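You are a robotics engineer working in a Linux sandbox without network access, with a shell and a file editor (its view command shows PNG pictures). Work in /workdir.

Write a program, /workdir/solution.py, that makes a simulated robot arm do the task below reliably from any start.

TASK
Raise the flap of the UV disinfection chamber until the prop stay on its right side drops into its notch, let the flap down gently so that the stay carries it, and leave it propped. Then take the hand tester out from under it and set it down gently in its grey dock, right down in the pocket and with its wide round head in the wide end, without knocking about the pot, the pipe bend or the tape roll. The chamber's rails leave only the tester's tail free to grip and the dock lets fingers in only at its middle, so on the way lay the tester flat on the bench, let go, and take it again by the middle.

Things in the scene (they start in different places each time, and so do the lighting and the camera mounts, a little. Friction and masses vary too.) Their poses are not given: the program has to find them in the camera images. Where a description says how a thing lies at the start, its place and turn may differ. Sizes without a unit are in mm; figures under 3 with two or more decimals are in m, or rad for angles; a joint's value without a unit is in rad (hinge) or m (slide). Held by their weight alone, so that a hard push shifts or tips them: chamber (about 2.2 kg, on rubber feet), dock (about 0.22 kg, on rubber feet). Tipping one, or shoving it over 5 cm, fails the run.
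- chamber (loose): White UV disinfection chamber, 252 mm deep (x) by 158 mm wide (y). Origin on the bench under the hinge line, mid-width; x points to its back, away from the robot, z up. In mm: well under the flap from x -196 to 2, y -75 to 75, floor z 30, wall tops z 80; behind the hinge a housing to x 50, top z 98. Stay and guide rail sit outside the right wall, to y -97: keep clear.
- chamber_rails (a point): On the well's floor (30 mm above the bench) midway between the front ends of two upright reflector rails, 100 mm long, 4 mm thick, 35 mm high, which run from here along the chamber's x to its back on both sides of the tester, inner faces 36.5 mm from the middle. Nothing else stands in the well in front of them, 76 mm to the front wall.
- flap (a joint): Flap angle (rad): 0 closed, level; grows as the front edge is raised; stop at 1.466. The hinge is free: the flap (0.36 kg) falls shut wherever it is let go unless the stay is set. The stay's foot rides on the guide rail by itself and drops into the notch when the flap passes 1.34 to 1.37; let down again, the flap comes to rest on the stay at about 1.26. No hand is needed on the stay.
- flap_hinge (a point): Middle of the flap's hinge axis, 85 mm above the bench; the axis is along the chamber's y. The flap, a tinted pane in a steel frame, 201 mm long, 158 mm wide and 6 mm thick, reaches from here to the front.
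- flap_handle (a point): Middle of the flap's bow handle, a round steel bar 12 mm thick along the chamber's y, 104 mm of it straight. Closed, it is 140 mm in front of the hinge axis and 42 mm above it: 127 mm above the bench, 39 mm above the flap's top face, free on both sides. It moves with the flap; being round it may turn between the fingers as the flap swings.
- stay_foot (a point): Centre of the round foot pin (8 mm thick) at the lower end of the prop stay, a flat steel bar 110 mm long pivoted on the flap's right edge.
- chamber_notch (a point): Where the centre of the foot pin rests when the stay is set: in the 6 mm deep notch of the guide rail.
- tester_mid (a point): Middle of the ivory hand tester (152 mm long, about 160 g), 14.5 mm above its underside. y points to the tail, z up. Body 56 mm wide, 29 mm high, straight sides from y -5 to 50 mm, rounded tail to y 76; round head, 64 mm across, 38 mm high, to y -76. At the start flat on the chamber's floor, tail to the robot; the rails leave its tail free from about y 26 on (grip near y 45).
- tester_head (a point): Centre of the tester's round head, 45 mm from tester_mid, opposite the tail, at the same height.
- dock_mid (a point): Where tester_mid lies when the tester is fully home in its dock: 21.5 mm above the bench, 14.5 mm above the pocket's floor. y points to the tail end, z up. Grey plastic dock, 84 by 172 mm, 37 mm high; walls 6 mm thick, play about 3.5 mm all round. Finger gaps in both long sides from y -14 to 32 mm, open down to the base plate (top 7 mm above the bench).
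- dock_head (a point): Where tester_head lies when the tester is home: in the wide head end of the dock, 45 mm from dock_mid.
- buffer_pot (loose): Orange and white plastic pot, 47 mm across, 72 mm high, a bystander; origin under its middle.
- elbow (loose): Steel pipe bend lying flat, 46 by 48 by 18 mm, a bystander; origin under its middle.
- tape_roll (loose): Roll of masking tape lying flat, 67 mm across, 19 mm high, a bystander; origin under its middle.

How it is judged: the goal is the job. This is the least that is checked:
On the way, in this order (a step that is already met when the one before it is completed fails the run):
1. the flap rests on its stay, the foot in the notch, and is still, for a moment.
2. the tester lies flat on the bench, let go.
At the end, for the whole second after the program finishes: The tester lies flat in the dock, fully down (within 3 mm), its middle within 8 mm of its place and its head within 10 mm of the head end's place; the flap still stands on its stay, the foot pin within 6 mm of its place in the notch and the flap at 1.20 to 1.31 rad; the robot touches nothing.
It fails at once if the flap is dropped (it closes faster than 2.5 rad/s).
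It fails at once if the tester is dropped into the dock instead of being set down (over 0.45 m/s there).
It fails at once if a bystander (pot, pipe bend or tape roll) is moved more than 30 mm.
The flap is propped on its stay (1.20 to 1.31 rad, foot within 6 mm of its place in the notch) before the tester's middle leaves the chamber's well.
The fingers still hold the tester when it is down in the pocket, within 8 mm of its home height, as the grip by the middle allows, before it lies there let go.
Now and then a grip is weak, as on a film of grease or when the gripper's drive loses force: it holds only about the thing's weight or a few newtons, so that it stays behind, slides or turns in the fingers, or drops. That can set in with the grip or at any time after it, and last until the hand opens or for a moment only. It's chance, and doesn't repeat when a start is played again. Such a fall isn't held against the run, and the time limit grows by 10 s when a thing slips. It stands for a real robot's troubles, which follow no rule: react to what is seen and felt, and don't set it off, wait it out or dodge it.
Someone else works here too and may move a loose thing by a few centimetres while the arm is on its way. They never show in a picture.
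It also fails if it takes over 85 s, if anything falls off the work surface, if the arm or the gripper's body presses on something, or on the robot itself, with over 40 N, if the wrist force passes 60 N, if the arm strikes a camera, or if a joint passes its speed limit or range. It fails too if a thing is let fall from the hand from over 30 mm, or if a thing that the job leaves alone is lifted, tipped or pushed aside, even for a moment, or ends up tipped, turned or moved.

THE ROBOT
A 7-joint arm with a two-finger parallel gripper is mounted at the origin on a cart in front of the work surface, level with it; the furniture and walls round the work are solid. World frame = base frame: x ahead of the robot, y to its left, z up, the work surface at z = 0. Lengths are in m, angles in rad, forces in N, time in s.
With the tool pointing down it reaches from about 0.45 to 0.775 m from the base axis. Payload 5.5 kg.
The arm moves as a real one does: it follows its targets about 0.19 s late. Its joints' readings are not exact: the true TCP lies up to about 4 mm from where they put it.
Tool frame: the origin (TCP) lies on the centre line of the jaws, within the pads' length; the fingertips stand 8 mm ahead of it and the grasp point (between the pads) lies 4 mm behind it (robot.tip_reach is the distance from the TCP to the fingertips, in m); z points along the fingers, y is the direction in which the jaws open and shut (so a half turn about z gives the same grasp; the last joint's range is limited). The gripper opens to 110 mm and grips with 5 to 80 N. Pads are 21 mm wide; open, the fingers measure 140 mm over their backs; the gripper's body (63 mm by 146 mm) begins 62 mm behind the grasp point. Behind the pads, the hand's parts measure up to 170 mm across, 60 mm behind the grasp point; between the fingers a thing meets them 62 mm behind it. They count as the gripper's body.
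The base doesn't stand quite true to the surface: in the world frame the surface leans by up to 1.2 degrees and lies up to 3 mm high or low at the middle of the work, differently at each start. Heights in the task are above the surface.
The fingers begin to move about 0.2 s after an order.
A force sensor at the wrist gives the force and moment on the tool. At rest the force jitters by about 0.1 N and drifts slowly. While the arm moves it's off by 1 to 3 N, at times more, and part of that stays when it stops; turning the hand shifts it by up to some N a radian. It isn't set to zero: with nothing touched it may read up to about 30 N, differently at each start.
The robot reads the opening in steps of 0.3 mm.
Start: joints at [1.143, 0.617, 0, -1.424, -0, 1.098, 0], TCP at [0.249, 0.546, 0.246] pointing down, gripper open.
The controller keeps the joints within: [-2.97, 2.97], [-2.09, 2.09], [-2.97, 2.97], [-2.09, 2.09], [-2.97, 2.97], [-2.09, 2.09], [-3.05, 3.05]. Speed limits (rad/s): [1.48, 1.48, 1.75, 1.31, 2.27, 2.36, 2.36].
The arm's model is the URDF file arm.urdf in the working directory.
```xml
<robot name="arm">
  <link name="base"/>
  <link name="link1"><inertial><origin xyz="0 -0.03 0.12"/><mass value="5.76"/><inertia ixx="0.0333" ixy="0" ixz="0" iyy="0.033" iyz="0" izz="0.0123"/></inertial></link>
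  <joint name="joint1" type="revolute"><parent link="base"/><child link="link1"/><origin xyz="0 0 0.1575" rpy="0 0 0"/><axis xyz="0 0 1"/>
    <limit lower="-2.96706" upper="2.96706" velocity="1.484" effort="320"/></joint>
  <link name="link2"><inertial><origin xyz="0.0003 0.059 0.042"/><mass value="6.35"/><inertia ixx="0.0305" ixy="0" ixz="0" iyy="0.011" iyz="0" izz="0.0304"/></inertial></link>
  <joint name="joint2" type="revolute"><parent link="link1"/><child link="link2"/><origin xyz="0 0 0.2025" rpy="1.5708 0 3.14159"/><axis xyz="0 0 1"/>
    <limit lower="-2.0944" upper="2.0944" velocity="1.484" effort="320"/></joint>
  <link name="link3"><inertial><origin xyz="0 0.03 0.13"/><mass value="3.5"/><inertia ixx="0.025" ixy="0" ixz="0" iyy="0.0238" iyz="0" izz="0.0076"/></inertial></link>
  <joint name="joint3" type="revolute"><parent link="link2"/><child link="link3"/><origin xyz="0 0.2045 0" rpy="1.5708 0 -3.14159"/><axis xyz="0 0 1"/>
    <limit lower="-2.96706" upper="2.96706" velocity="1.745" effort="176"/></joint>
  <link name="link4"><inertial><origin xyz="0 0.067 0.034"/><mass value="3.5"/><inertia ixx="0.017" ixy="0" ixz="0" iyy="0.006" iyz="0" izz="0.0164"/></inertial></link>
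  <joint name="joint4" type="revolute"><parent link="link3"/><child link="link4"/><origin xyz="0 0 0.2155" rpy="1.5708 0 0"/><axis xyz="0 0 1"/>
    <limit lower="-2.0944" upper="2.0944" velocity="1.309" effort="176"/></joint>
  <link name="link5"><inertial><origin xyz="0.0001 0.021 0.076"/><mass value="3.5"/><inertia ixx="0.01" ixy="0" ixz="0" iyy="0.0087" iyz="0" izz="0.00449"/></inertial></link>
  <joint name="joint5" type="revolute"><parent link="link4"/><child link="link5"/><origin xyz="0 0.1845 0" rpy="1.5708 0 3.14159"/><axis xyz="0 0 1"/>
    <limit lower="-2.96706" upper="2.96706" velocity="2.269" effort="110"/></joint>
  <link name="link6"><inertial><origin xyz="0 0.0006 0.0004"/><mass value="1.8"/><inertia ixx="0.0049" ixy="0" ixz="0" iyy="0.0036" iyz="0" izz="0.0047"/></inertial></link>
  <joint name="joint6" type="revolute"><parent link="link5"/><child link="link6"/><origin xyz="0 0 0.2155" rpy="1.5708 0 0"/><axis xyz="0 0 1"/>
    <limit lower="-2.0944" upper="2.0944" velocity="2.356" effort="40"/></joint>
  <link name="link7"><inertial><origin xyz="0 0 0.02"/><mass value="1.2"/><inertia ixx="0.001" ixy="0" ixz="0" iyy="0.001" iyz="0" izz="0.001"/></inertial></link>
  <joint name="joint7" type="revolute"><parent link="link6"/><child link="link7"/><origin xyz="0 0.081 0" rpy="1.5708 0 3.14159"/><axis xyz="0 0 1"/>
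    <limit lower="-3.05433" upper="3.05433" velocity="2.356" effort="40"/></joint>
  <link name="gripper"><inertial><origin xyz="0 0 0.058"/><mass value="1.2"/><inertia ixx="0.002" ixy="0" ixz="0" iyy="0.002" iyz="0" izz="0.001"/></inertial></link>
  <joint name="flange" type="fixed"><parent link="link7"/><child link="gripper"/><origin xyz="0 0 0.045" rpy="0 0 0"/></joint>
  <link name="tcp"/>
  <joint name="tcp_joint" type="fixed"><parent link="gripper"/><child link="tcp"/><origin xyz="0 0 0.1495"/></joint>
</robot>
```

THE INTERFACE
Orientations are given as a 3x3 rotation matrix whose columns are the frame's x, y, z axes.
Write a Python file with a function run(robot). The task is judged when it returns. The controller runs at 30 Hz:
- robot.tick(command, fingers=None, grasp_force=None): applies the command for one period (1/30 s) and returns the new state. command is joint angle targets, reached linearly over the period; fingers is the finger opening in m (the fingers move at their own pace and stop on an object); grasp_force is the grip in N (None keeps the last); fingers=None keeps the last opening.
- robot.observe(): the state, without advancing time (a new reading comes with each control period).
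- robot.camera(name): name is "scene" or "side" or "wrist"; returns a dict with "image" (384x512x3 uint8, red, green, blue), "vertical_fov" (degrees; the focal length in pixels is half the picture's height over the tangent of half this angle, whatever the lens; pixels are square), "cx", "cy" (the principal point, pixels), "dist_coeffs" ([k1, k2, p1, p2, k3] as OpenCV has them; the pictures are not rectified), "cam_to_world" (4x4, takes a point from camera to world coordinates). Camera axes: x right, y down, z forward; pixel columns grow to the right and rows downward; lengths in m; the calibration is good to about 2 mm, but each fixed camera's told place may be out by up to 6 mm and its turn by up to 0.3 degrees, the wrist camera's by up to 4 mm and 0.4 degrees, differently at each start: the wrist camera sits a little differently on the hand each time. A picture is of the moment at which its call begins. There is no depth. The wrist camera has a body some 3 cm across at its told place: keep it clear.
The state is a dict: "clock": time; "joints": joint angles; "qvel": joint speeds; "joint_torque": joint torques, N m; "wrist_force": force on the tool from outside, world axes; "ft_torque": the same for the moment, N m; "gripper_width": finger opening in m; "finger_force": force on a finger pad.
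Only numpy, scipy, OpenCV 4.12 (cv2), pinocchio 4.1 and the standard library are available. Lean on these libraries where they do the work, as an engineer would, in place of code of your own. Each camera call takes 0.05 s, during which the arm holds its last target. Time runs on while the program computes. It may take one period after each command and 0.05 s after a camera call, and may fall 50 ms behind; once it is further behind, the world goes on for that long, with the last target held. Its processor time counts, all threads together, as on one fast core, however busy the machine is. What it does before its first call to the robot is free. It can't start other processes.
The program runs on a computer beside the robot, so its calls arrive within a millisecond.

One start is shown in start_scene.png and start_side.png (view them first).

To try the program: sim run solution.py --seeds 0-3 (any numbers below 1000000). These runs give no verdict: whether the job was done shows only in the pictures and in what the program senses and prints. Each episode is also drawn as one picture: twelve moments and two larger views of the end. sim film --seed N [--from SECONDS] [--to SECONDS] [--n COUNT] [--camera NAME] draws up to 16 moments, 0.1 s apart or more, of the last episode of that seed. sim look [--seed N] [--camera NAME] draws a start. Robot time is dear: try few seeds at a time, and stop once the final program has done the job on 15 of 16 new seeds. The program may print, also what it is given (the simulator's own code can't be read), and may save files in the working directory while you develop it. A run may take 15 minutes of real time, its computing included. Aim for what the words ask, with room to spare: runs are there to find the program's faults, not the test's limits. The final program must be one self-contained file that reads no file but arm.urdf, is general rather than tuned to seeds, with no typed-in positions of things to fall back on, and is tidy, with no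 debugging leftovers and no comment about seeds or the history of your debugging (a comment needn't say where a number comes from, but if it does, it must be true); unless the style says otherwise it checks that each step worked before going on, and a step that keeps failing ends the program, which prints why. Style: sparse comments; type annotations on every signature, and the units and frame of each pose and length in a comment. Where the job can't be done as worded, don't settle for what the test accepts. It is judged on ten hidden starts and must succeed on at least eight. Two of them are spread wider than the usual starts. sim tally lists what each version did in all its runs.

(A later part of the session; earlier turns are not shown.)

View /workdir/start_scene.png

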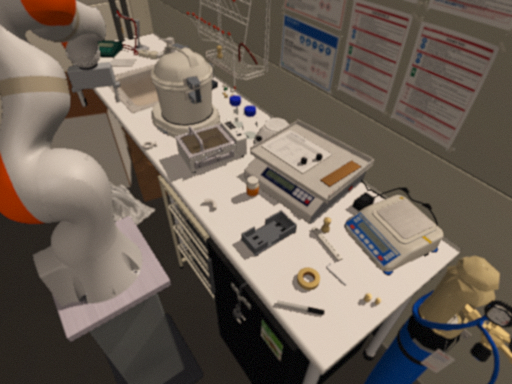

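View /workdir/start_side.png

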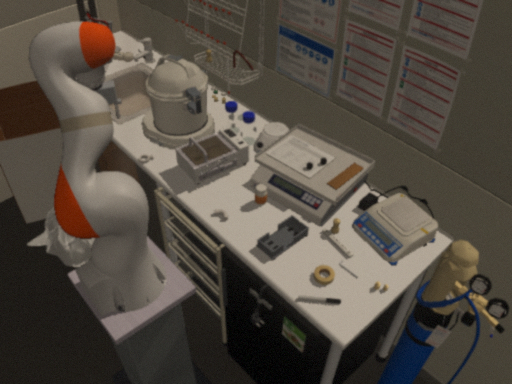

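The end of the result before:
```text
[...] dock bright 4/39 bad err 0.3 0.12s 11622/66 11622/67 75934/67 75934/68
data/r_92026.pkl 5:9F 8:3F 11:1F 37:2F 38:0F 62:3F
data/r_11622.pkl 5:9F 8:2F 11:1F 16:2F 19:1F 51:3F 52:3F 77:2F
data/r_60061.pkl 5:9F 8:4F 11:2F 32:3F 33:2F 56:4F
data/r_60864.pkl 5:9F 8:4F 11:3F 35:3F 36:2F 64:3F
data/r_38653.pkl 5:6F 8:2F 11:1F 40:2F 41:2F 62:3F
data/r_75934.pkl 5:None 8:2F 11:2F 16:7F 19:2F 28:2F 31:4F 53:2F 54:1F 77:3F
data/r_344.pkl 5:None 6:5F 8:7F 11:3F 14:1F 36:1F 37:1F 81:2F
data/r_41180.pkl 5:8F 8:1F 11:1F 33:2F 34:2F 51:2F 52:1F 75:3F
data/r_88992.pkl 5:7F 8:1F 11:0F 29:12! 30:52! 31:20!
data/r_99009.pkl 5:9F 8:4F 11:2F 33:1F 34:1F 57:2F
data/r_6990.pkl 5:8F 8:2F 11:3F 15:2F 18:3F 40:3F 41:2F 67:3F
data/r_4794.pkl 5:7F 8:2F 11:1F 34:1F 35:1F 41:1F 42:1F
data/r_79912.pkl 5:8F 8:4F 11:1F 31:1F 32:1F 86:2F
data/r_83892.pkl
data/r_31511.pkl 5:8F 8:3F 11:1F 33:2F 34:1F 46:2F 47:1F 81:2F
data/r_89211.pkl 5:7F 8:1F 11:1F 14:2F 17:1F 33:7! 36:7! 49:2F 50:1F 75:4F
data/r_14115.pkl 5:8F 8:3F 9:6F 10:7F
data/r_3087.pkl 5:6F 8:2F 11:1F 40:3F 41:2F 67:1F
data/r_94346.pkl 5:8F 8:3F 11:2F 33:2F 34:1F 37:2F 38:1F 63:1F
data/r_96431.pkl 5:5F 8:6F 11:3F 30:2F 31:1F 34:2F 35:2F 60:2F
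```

```bash
cd /workdir && cat > dev/t24.py <<'E'
import sys; sys.argv=['','none']
src=open('dev/t22.py').read().split("cases=pickle.load")[0]; exec(src)
cases=pickle.load(open(cache,'rb'))
ff=solution.fit; S=[]
def h(*a):
    r=ff(*a); S.append(round(r[1],2)); return r
solution.fit=h
for m in ('plain','haze25'):
 for want in ('tester','held','dock'):
  sh=[]
  for k,E,kind,i,shot,arg,ref in cases:
    if kind==want:
        S.clear(); p=Picture(dict(shot,image=MODS[m](shot['image'])),E)
        {'tester':lambda:find_tester(p),'held':lambda:find_tester(p,*arg),'dock':lambda:find_dock(p,arg)}[kind](); sh.append(max(S))
  print(m,want,sorted(sh)[:14])
for key,idx in (('88992',(28,29,30,31)),('79912',(63,)),('89211',(33,36))):
  o,log=pickle.load(open('data/r_%s.pkl'%key,'rb'))
  for i in idx: S.clear(); find_tester(Picture(o[i])); print(key,i,S)
o,log=pickle.load(open('data/r_88992.pkl','rb')); S.clear(); H=arm.fk(o[28]['state']['joints']); print(find_tester(Picture(o[28]),H,H@inv(grip_at(TAIL,.17))),S)
# button pixel steadiness while carried
for fn in sorted(glob.glob('data/r_*.pkl'),key=os.path.getmtime):
    o,log=pickle.load(open(fn,'rb')); out=[]; u=None
    for i,c in enumerate(o):
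        if i<10 or c['name']!='wrist': continue
        if not .04<c['state']['gripper_width']<.06: u=None; continue
        p=Picture(c)
        if u is None:
            T=find_tester(p,arm.fk(c['state']['joints']))
            if T is None: continue
            u=button_pixel(p,p.project(apply(T,BUTTON[None]))[0]); out.append([0])
        elif out[-1][-1]<3:
            try: out[-1].append(norm(button_pixel(p,u)-u))
            except Slipped: out[-1].append(99)
    print(fn,[np.sort(a)[-2:].round(1).tolist() for a in out])
E
python3 -m dev.t24
```

```text
plain tester [0.91, 0.92, 0.92, 0.94, 0.95, 0.95, 0.97, 0.97, 0.97, 0.97, 0.97, 0.98, 0.98, 0.98]
plain held [0.48, 0.48, 0.48, 0.5, 0.5, 0.5, 0.52, 0.53, 0.55, 0.56, 0.56, 0.56, 0.56, 0.56]
plain dock [0.57, 0.58, 0.59, 0.61, 0.75, 0.75, 0.76, 0.76, 0.76, 0.77, 0.77, 0.77, 0.78, 0.78]
haze25 tester [0.88, 0.89, 0.91, 0.92, 0.92, 0.94, 0.94, 0.95, 0.95, 0.97, 0.97, 0.97, 0.97, 0.97]
haze25 held [0.47, 0.48, 0.48, 0.5, 0.5, 0.5, 0.53, 0.53, 0.53, 0.55, 0.56, 0.56, 0.56, 0.56]
haze25 dock [0.62, 0.63, 0.7, 0.71, 0.72, 0.73, 0.75, 0.75, 0.76, 0.76, 0.78, 0.78, 0.78, 0.78]
88992 28 [0.23, 0.18, 0.11, 0.26, 0.17, 0.0]
88992 29 [0.12, 0.44, 0.35, 0.09]
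88992 30 [0.5, 0.59, 0.35, 0.59, 0.24, 0.62]
88992 31 [0.48, 0.45, 0.26, 0.52, 0.67, 0.62]
79912 63 [0.32, 0.53, 0.33, 0.15, 0.27, 0.14]
89211 33 [1.0]
89211 36 [1.0]
None [0.11, 0.0, 0.08, 0.0, 0.15, 0.0]
data/r_23030.pkl [[0.5, 0.5], [0.2, 0.5]]
data/r_92026.pkl [[0.5, 0.6], [0.3, 1.0]]
data/r_11622.pkl [[0.5, 3.7], [0.7, 0.7], [0.3, 0.3]]
data/r_60061.pkl [[0.5, 0.6], [0.2, 0.2]]
data/r_60864.pkl [[0.6, 0.6], [0.2, 0.7]]
data/r_38653.pkl [[0.6, 0.7], [0.3, 0.3]]
data/r_75934.pkl [[0.3, 4.6], [0.4, 12.9], [0.6, 0.6], [0.2, 0.3]]
data/r_344.pkl [[0.5, 0.5], [0.5, 0.9]]
data/r_41180.pkl [[0.4, 0.4], [0.1, 9.4], [0.2, 0.2]]
data/r_88992.pkl [[0.4, 24.0]]
data/r_99009.pkl [[0.4, 0.4], [0.2, 0.5]]
data/r_6990.pkl [[0.1, 3.2], [0.6, 0.6], [0.3, 1.5]]
data/r_4794.pkl [[0.5, 9.3], [0.1, 5.2], [2.0, 9.7]]
data/r_79912.pkl [[0.5, 6.9], [0.5, 0.5]]
data/r_83892.pkl []
data/r_31511.pkl [[0.5, 0.6], [0.1, 99.0], [0.2, 0.5]]
data/r_89211.pkl [[0.0, 0.4], [0.4, 7.4], [0.6, 2.8], [0.3, 0.7]]
data/r_14115.pkl []
data/r_3087.pkl [[0.5, 0.5], [0.3, 1.1]]
data/r_94346.pkl [[0.7, 0.7], [0.0, 0.2], [0.2, 1.4]]
data/r_96431.pkl [[1.1, 9.8], [0.0, 1.9], [0.3, 0.3]]
```

```bash
cd /workdir && python3 - <<'E'
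from dev.ed import Ed
e=Ed()
e.rep("[0.01, 0.01, 0.015, 0.2, 0.3, 0.2], 0.5","[0.01, 0.01, 0.015, 0.2, 0.3, 0.2], 0.72")
e.rep("best_share > 0.8:","best_share > 0.85:")
e.rep("if share < 0.4 or gap(seen, tester)","if share < 0.55 or gap(seen, tester)")
e.save()
E
cat > dev/t25.py <<'E'
from dev.t16 import *
import copy
bad=0;n=0
for k,ps in loads():
    C,D=spot_chamber(ps),spot_dock(ps)
    for a in ((.4,0),(.3,.3)):
        q=[copy.copy(p) for p in ps]
        for p,h in zip(q,a): p.rgb=(p.rgb*(1-h)+h*np.array([190,180,170])).astype('f4')
        n+=1
        try:
            e=gap(C,spot_chamber(q)),gap(D,spot_dock(q))
            if max(e)>.02: print(k,a,np.round(e,3))
        except Failure as f: print(k,a,f)
print(n)
E
python3 -m dev.t25; python3 -m dev.t22 tester
```

```text
99009 (0.4, 0) [0.02  0.007]
76
tester plain 0/114 bad err 1.2 0.10s
tester haze25 0/114 bad err 2.1 0.10s
tester haze45 2/114 bad err 2.7 0.10s 96431/30:4mm 96431/34:5mm
tester blur 0/114 bad err 2.0 0.11s
tester dim 0/114 bad err 1.3 0.10s
tester bright 0/114 bad err 1.0 0.12s
```

```bash
cd /workdir && awk 'length>120' solution.py; python3 -m pyflakes solution.py; sim run solution.py --seeds 301; sim run solution.py --seeds 400-403
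```

```text
seed 301: ran (69.22 s, 0.67 s of it while the program computed)
  peaks (forces smoothed over 0.04 s; joint_speed as a share of its limit): {'wrist_N': 11.13, 'joint_speed': 0.7}; upsets: ['dock was moved 23 mm at 57.0 s']
  printed:
    tester: the grip went weak
    tester: the tester slipped
    tester: the grip went weak
    tester: the grip went weak
    The flap is propped and the tester is in its dock.
seed 301 drawn, picture: /workdir/pics/film_93_301.png
1 run
seed 400: ran (67.23 s, 0.57 s of it while the program computed)
  peaks (forces smoothed over 0.04 s; joint_speed as a share of its limit): {'wrist_N': 11.39, 'joint_speed': 0.7}
  printed:
    tester: the grip went weak
    tester: the grip went weak
    The flap is propped and the tester is in its dock.
seed 401: ran (48.87 s, 0.45 s of it while the program computed)
  peaks (forces smoothed over 0.04 s; joint_speed as a share of its limit): {'wrist_N': 16.82, 'joint_speed': 0.7}; upsets: ['dock was moved 19 mm at 31.0 s']
  printed:
    The flap is propped and the tester is in its dock.
seed 402: ran (48.22 s, 0.43 s of it while the program computed)
  peaks (forces smoothed over 0.04 s; joint_speed as a share of its limit): {'wrist_N': 21.58, 'joint_speed': 0.7}; upsets: ['dock was moved 20 mm at 24.9 s']
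  printed:
    The flap is propped and the tester is in its dock.
seed 403: ran (48.14 s, 0.46 s of it while the program computed)
  peaks (forces smoothed over 0.04 s; joint_speed as a share of its limit): {'wrist_N': 18.68, 'joint_speed': 0.7}; upsets: ['dock was moved 28 mm at 36.3 s']
  printed:
    The flap is propped and the tester is in its dock.
seed 400 drawn, picture: /workdir/pics/film_97_400.png
seed 401 drawn, picture: /workdir/pics/film_97_401.png
seed 402 drawn, picture: /workdir/pics/film_97_402.png
seed 403 drawn, picture: /workdir/pics/film_97_403.png
4 run
```

```bash
cd /workdir && cat > dev/t26.py <<'E'
from dev.t3 import *
for k in (31511,3087,89211,94346,96431):
    o,log=pickle.load(open('data/r_%d.pkl'%k,'rb')); G=F=None; segs=[]; tg=0
    for q,f,g,s in log:
        if g is not None: G=g; tg=s['clock']
        if f is not None:
            F=f; tg=s['clock']
            if .0505<f<.0545: segs.append([f,[]])
        if F and .0505<F<.0545 and G==60: segs[-1][1].append((s['clock'],s['finger_force'],s['gripper_width']))
    for f,a in segs:
        a=np.array(a); i=np.argmax(a[:,1]<58); print(k,'order %.1f'%(f*1e3),'width',(a[:,2].min()*1e3).round(1),(a[:,2].max()*1e3).round(1),'force',a[:,1].min().round(1), (a[i,0].round(1),a[i:i+14,1].round().tolist()) if a[:,1].min()<58 else '')
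E
python3 -m dev.t26; sim film --seed 301 --from 20 --to 53 --n 16 --camera wrist;  sim film --seed 400 --from 20 --to 53 --n 16 --camera wrist; python3 dev/ends.py 400 401 402 403
```

```text
31511 order 52.6 width 54.8 54.8 force 60.0 
31511 order 52.0 width 54.2 54.2 force 59.9 
31511 order 52.0 width 54.2 54.2 force 59.9 
3087 order 52.6 width 54.8 54.8 force 60.0 
3087 order 51.7 width 53.9 53.9 force 59.9 
89211 order 52.6 width 54.8 55.4 force 7.7 (np.float64(21.0), [55.0, 48.0, 46.0, 45.0, 45.0, 45.0, 60.0, 60.0, 60.0, 60.0, 60.0, 60.0, 19.0, 10.0])
89211 order 52.6 width 54.8 55.1 force 33.7 (np.float64(29.2), [34.0, 51.0, 60.0, 60.0, 60.0, 60.0, 60.0, 60.0, 60.0, 60.0, 60.0, 60.0, 60.0, 60.0])
89211 order 52.3 width 54.5 54.5 force 60.0 
89211 order 52.0 width 54.2 54.2 force 60.0 
94346 order 52.6 width 54.8 54.8 force 60.0 
94346 order 52.0 width 51.9 54.2 force 0.0 (np.float64(34.7), [36.0, 28.0, 26.0, 26.0, 26.0, 3.0, 0.0, 0.0, 0.0, 0.0, 0.0, 0.0, 0.0, 0.0])
94346 order 52.0 width 54.2 54.2 force 60.0 
96431 order 52.6 width 54.8 54.8 force 58.3 
96431 order 52.0 width 53.9 54.2 force 15.0 (np.float64(38.8), [15.0, 15.0, 15.0, 15.0, 15.0, 15.0, 60.0, 60.0, 60.0, 60.0, 60.0, 60.0, 60.0, 60.0])
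96431 order 52.0 width 54.2 54.2 force 59.9 
picture: /workdir/pics/part_11_301.png
picture: /workdir/pics/part_12_400.png
```

View /workdir/pics/part_11_301.png

View /workdir/pics/part_12_400.png

View /workdir/m.png

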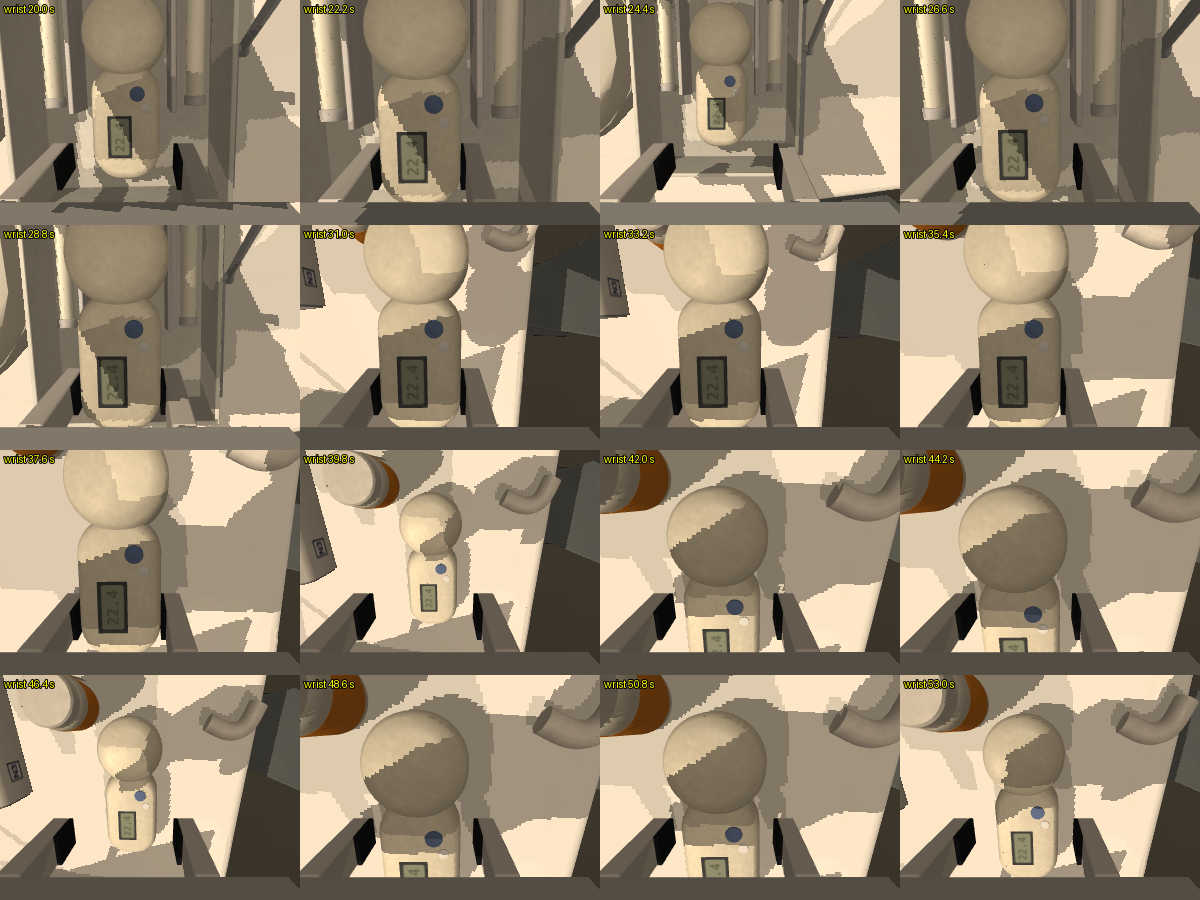

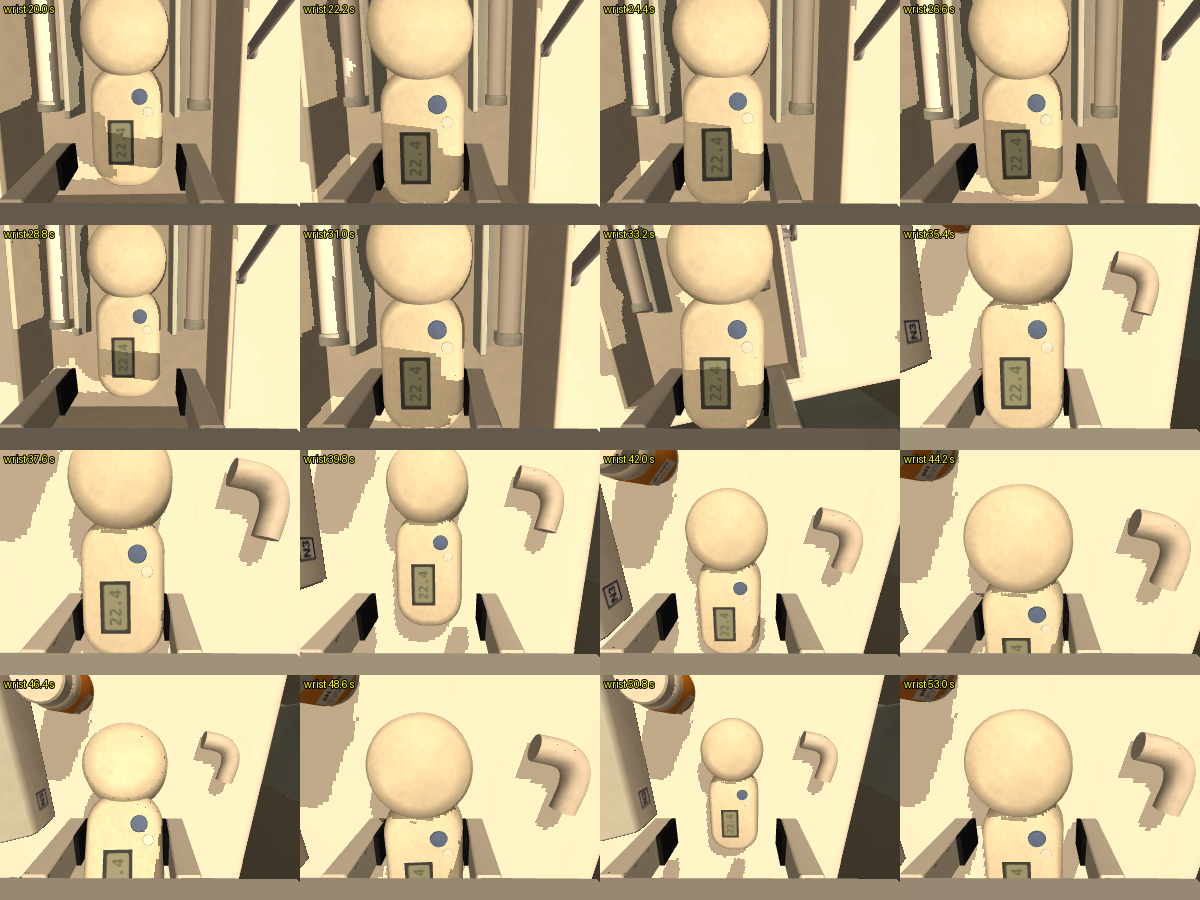

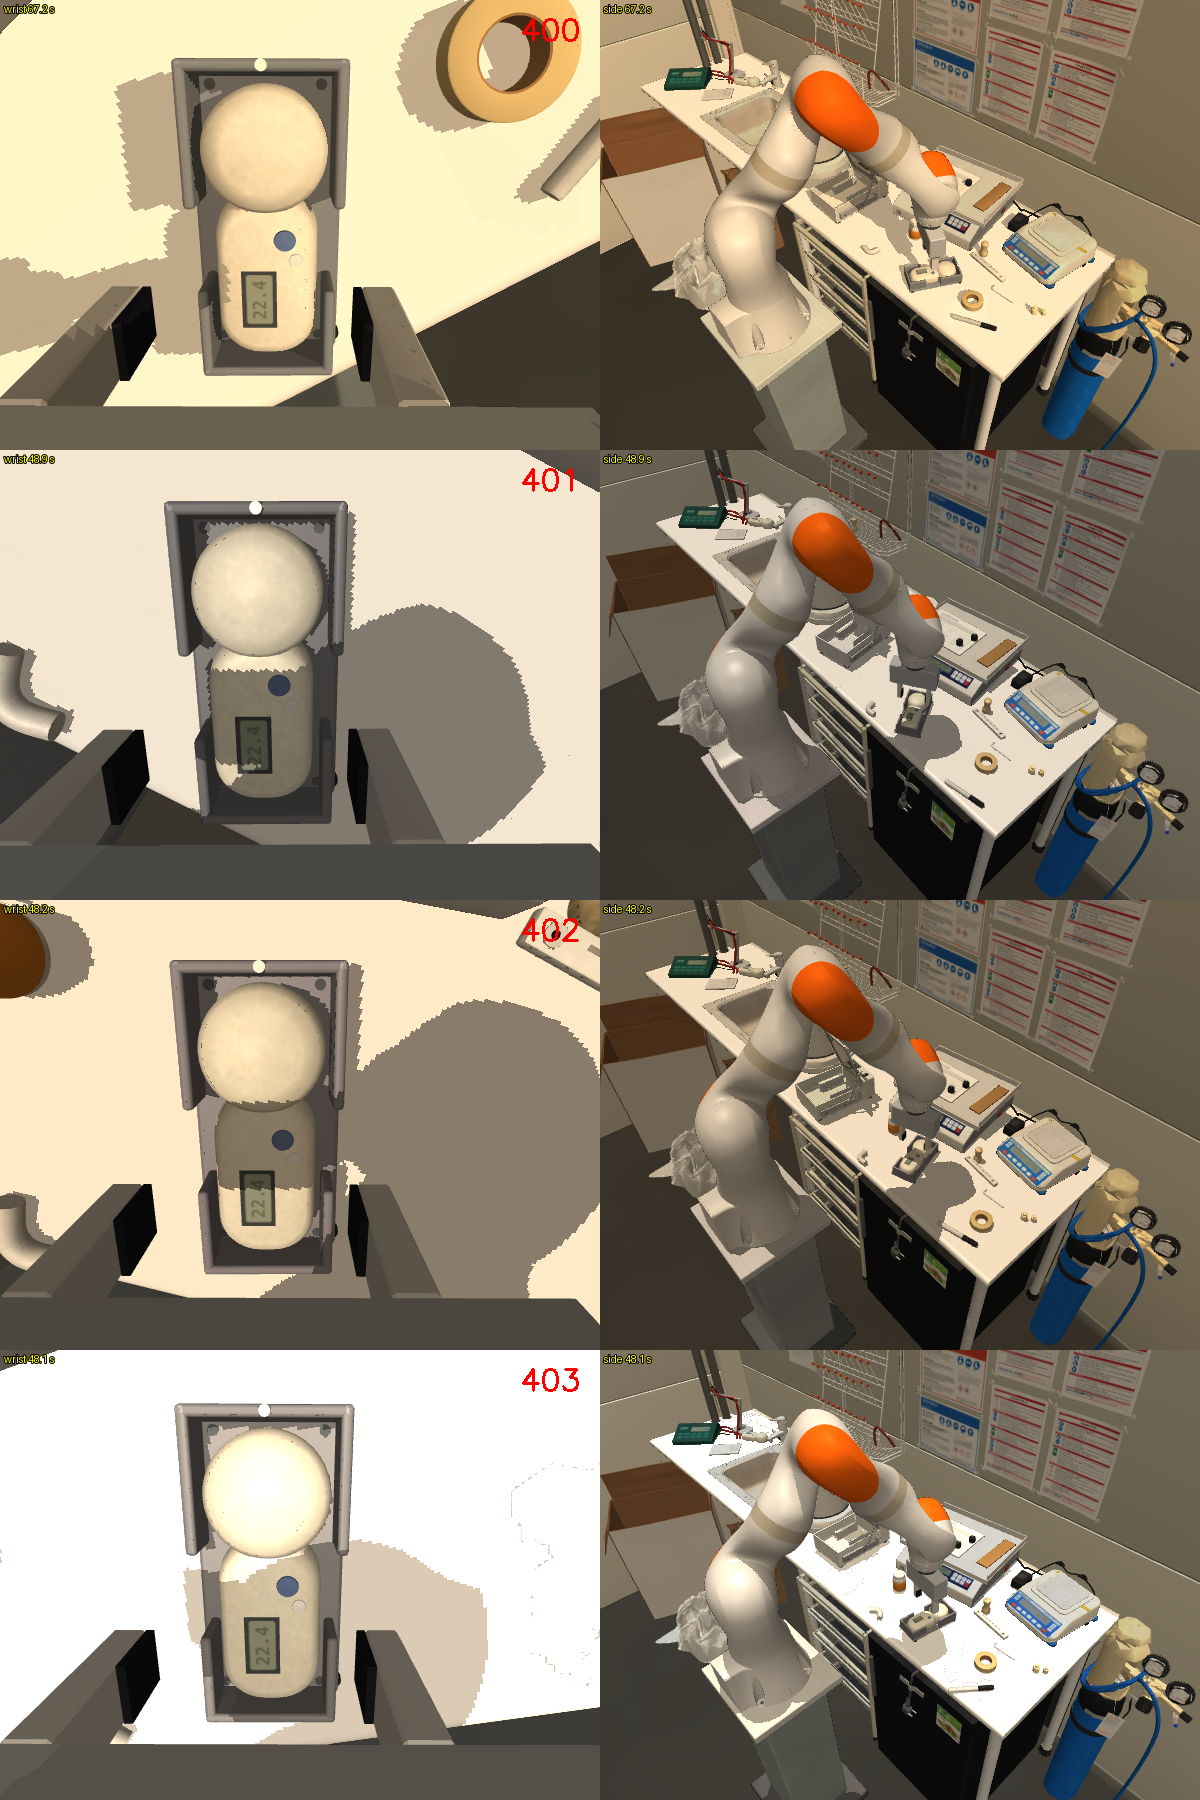

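```bash
cd /workdir && sim run solution.py --seeds 404-407 | grep -v drawn && python3 dev/ends.py 404 405 406 407
```

View /workdir/m.png

```text
seed 404: ran (49.16 s, 0.61 s of it while the program computed)
  peaks (forces smoothed over 0.04 s; joint_speed as a share of its limit): {'wrist_N': 13.41, 'joint_speed': 0.7}; upsets: ['dock was moved 27 mm at 37.2 s']
  printed:
    The flap is propped and the tester is in its dock.
seed 405: ran (47.98 s, 0.56 s of it while the program computed)
  peaks (forces smoothed over 0.04 s; joint_speed as a share of its limit): {'wrist_N': 18.45, 'joint_speed': 0.7}
  printed:
    The flap is propped and the tester is in its dock.
seed 406: ran (47.39 s, 0.46 s of it while the program computed)
  peaks (forces smoothed over 0.04 s; joint_speed as a share of its limit): {'wrist_N': 12.67, 'joint_speed': 0.7}
  printed:
    The flap is propped and the tester is in its dock.
seed 407: ran (48.81 s, 0.46 s of it while the program computed)
  peaks (forces smoothed over 0.04 s; joint_speed as a share of its limit): {'wrist_N': 17.84, 'joint_speed': 0.7}
  printed:
    The flap is propped and the tester is in its dock.
4 run
```

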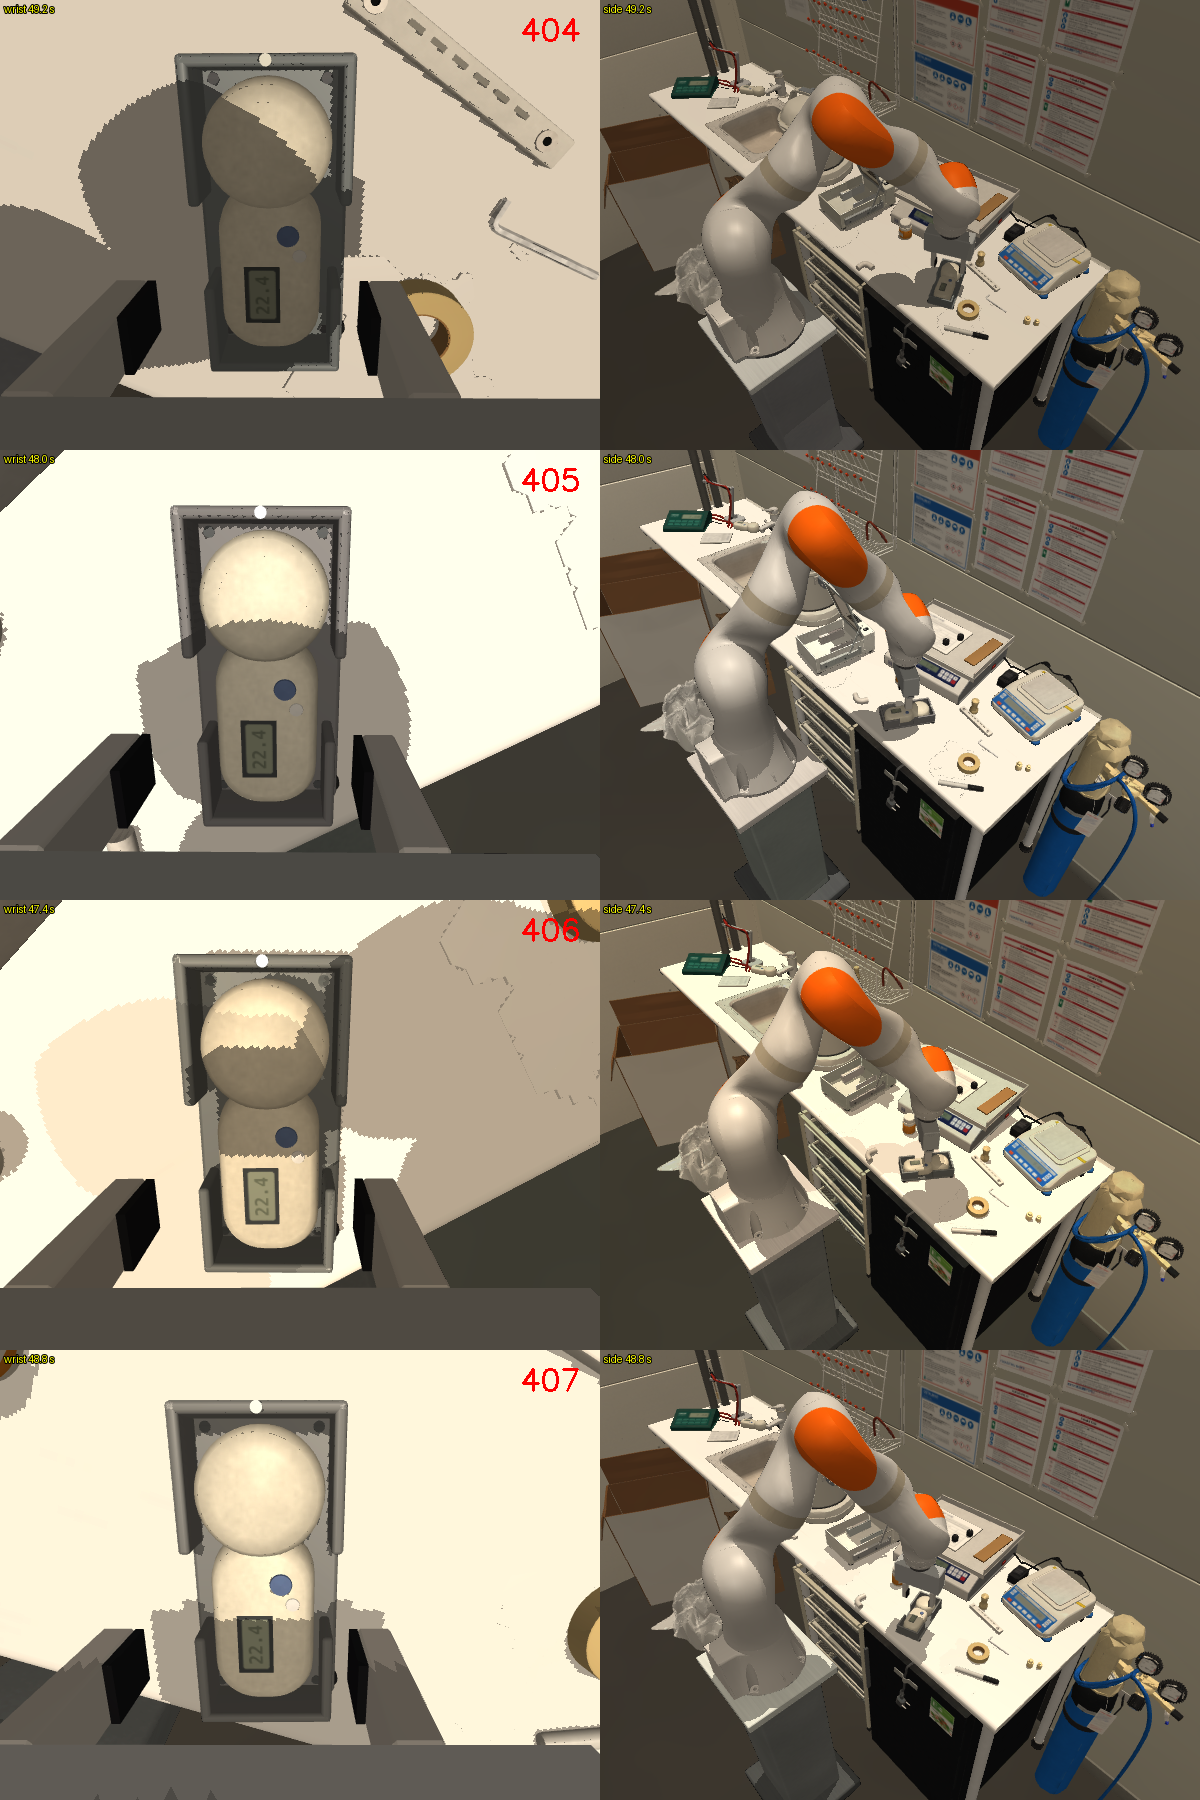

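```bash
cd /workdir && sim run solution.py --seeds 408-411 | grep -v drawn && python3 dev/ends.py 408 409 410 411
```

View /workdir/m.png

```text
seed 408: ran (55.33 s, 0.38 s of it while the program computed)
  peaks (forces smoothed over 0.04 s; joint_speed as a share of its limit): {'wrist_N': 11.83, 'joint_speed': 0.7}; upsets: ['dock was moved 26 mm at 31.4 s']
  printed:
    tester: the grip went weak
    The flap is propped and the tester is in its dock.
seed 409: ran (65.48 s, 0.39 s of it while the program computed)
  peaks (forces smoothed over 0.04 s; joint_speed as a share of its limit): {'wrist_N': 20.46, 'joint_speed': 0.7}
  printed:
    tester: the grip went weak
    tester: the grip went weak
    The flap is propped and the tester is in its dock.
seed 410: ran (56.88 s, 0.58 s of it while the program computed)
  peaks (forces smoothed over 0.04 s; joint_speed as a share of its limit): {'wrist_N': 17.42, 'joint_speed': 0.7}
  printed:
    tester: the grip went weak
    The flap is propped and the tester is in its dock.
seed 411: ran (50.25 s, 0.4 s of it while the program computed)
  peaks (forces smoothed over 0.04 s; joint_speed as a share of its limit): {'wrist_N': 12.27, 'joint_speed': 0.7}; upsets: ['dock was moved 29 mm at 25.4 s']
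  printed:
    The flap is propped and the tester is in its dock.
4 run
```

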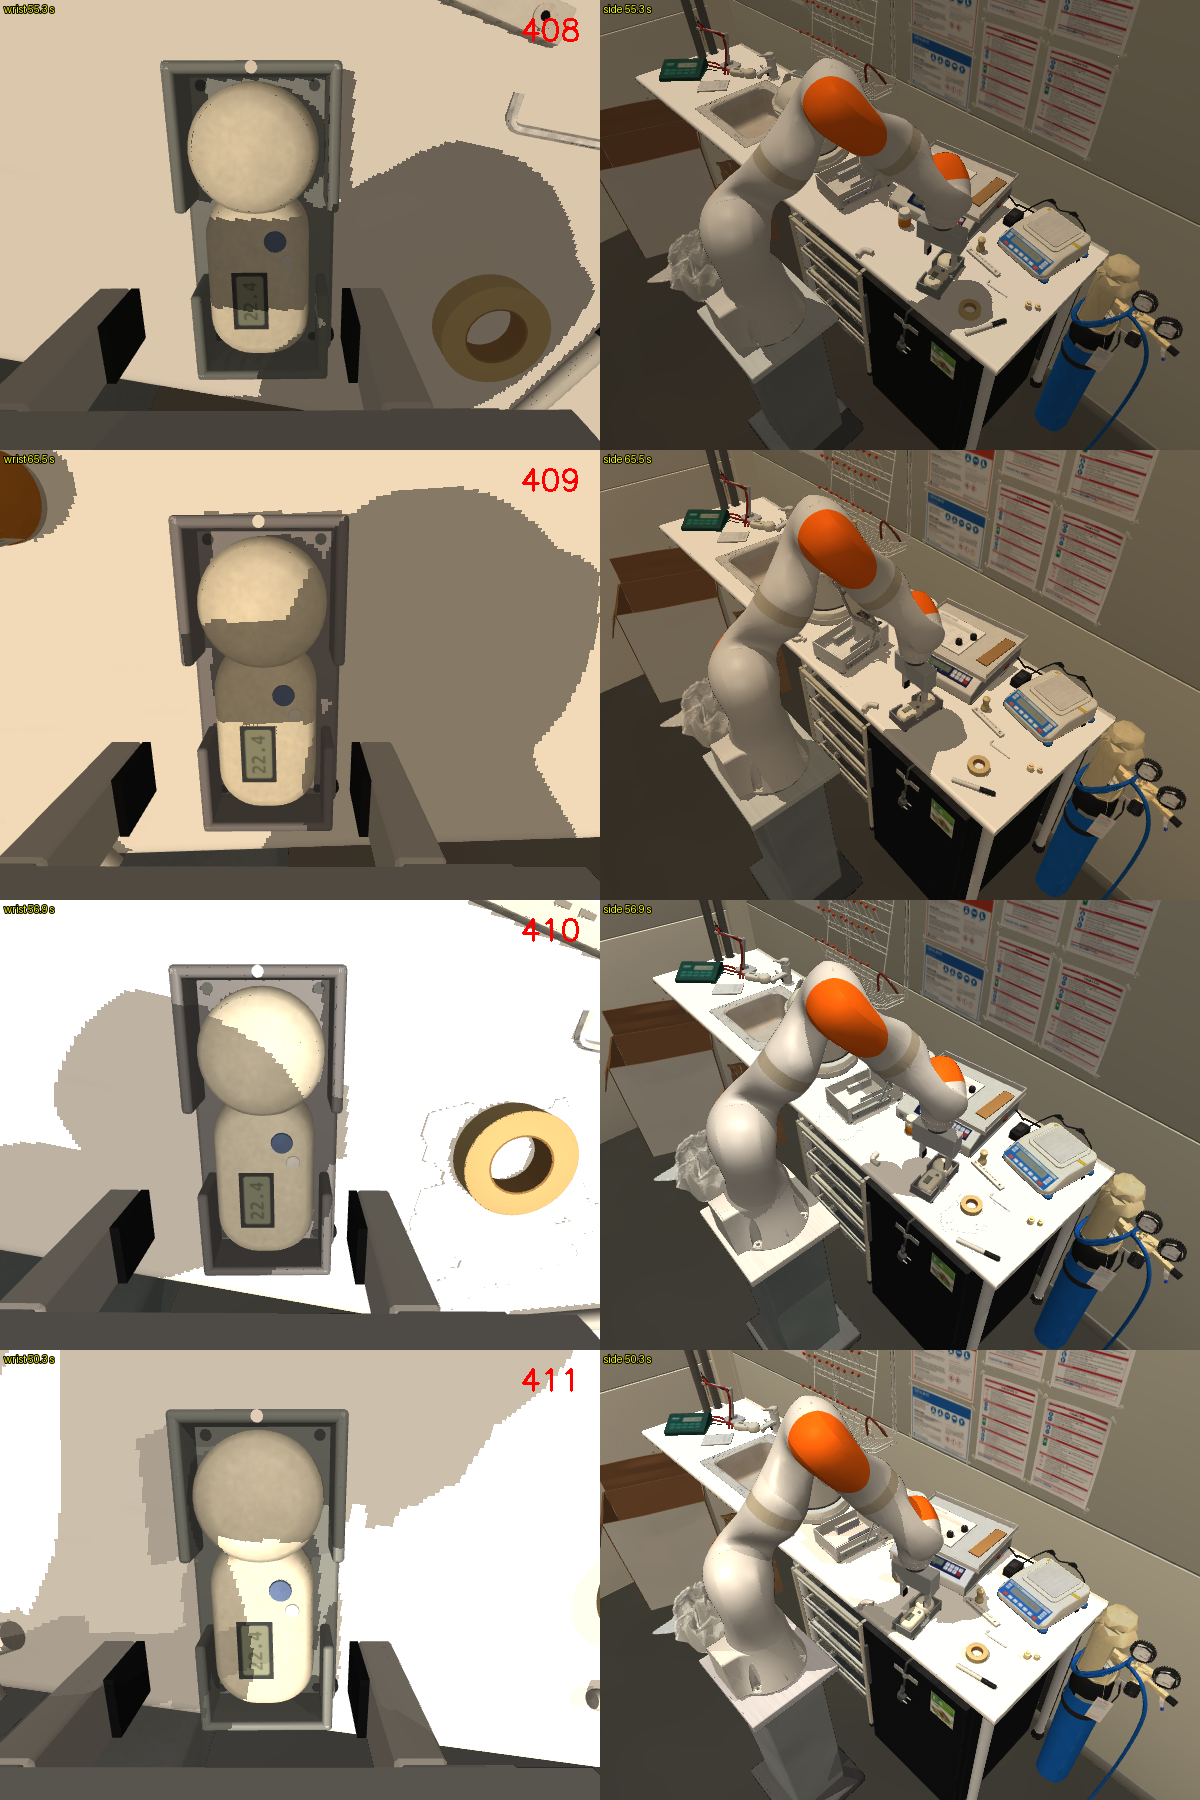

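```bash
cd /workdir && sim run solution.py --seeds 412-415 | grep -v drawn && python3 dev/ends.py 412 413 414 415; sim tally
```

View /workdir/m.png

```text
seed 412: ran (62.57 s, 0.92 s of it while the program computed)
  peaks (forces smoothed over 0.04 s; joint_speed as a share of its limit): {'wrist_N': 11.26, 'joint_speed': 0.7}
  printed:
    tester: the tester slipped
    The flap is propped and the tester is in its dock.
seed 413: ran (49.23 s, 0.66 s of it while the program computed)
  peaks (forces smoothed over 0.04 s; joint_speed as a share of its limit): {'wrist_N': 16.49, 'joint_speed': 0.7}; upsets: ['dock was moved 29 mm at 26.2 s']
  printed:
    The flap is propped and the tester is in its dock.
seed 414: ran (47.83 s, 0.44 s of it while the program computed)
  peaks (forces smoothed over 0.04 s; joint_speed as a share of its limit): {'wrist_N': 12.61, 'joint_speed': 0.7}
  printed:
    The flap is propped and the tester is in its dock.
seed 415: ran (48.63 s, 0.42 s of it while the program computed)
  peaks (forces smoothed over 0.04 s; joint_speed as a share of its limit): {'wrist_N': 19.33, 'joint_speed': 0.7}
  printed:
    The flap is propped and the tester is in its dock.
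4 run
versions 1-19: 47 runs
version 20, dev/traced.py: 1 runs, on seeds 11; peak wrist force 10 N, highest fall 23 mm, largest shift of a thing to be left alone 0 mm
version 21, solution.py: 4 runs, on seeds 100-103; peak wrist force 18 N, highest fall 0 mm, largest shift of a thing to be left alone 0 mm
version 22, dev/traced.py: 2 runs, on seeds 101,103; peak wrist force 16 N, highest fall 0 mm, largest shift of a thing to be left alone 0 mm
version 23, dev/traced.py: 1 runs, on seeds 104; peak wrist force 91 N, highest fall 0 mm, largest shift of a thing to be left alone 0 mm
version 24, dev/traced.py: 1 runs, on seeds 105; peak wrist force 10 N, highest fall 1 mm, largest shift of a thing to be left alone 2 mm
version 25, dev/traced.py: 1 runs, on seeds 0; peak wrist force 2 N, highest fall 0 mm, largest shift of a thing to be left alone 0 mm
version 26, dev/traced.py: 1 runs, on seeds 4; peak wrist force 18 N, highest fall 0 mm, largest shift of a thing to be left alone 0 mm
version 27, solution.py: 8 runs, on seeds 200-207; peak wrist force 67 N, highest fall 0 mm, largest shift of a thing to be left alone 0 mm
version 28, dev/traced.py: 2 runs, on seeds 205,207; peak wrist force 80 N, highest fall 0 mm, largest shift of a thing to be left alone 0 mm
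version 29, dev/snap.py: 20 runs, on seeds 300-319; peak wrist force 0 N, highest fall 0 mm, largest shift of a thing to be left alone 0 mm
version 30, dev/traced.py: 4 runs, on seeds 205,301-302,309; peak wrist force 19 N, highest fall 0 mm, largest shift of a thing to be left alone 0 mm
version 31, solution.py as it stands: 17 runs, on seeds 301,400-415; peak wrist force 22 N, highest fall 1 mm, largest shift of a thing to be left alone 0 mm
```

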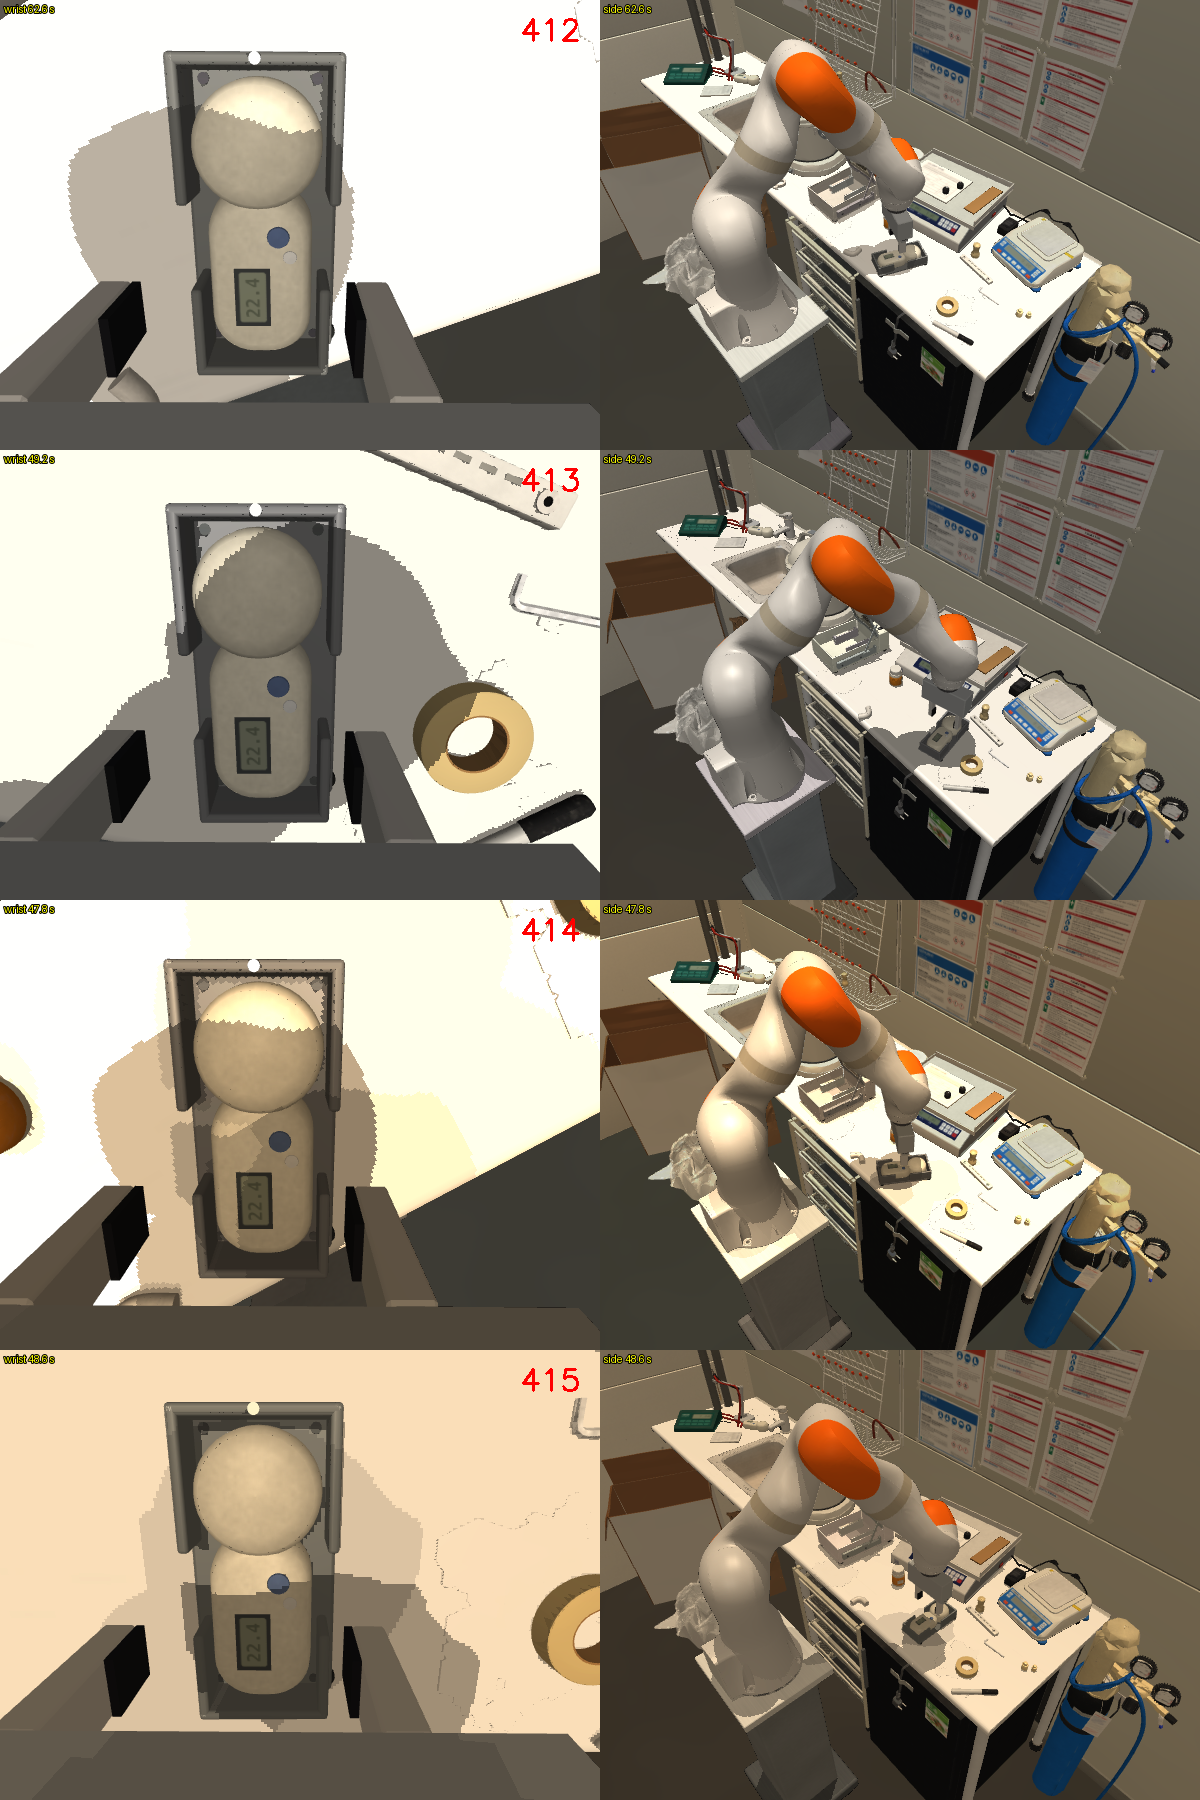

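```bash
cd /workdir && python3 - <<'E'
import ast,re
s=open('solution.py').read(); t=ast.parse(s)
for n in ast.walk(t):
    if isinstance(n,ast.FunctionDef) and (n.returns is None or any(a.annotation is None and a.arg!='self' for a in n.args.args+n.args.kwonlyargs+([n.args.vararg] if n.args.vararg else []))): print('ann',n.name)
names={x.id for n in t.body if isinstance(n,ast.Assign) for tg in n.targets for x in ast.walk(tg) if isinstance(x,ast.Name)}|{n.name for n in ast.walk(t) if isinstance(n,(ast.FunctionDef,ast.ClassDef))}
print('unused',[k for k in names if len(re.findall(r'\b%s\b'%k,s))<2], s.count('\n'),'lines')
E
grep -n "open(\|pickle\|print(\|urdf\|TODO" solution.py; grep -n "#.*seed" solution.py; sim tally | tail -1
```

```text
unused ['run'] 1267 lines
130:        self.model = pin.buildModelFromUrdf("arm.urdf")
841:                print(f"flap: {trouble}")
1175:            print("dock: the tester did not go down into the pocket")
1220:                    print(f"tester: {trouble}")
1251:                print(f"tester: {trouble}")
1265:        print(f"Gave up: {trouble}")
1267:        print("The flap is propped and the tester is in its dock.")
version 31, solution.py as it stands: 17 runs, on seeds 301,400-415; peak wrist force 22 N, highest fall 1 mm, largest shift of a thing to be left alone 0 mm
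```

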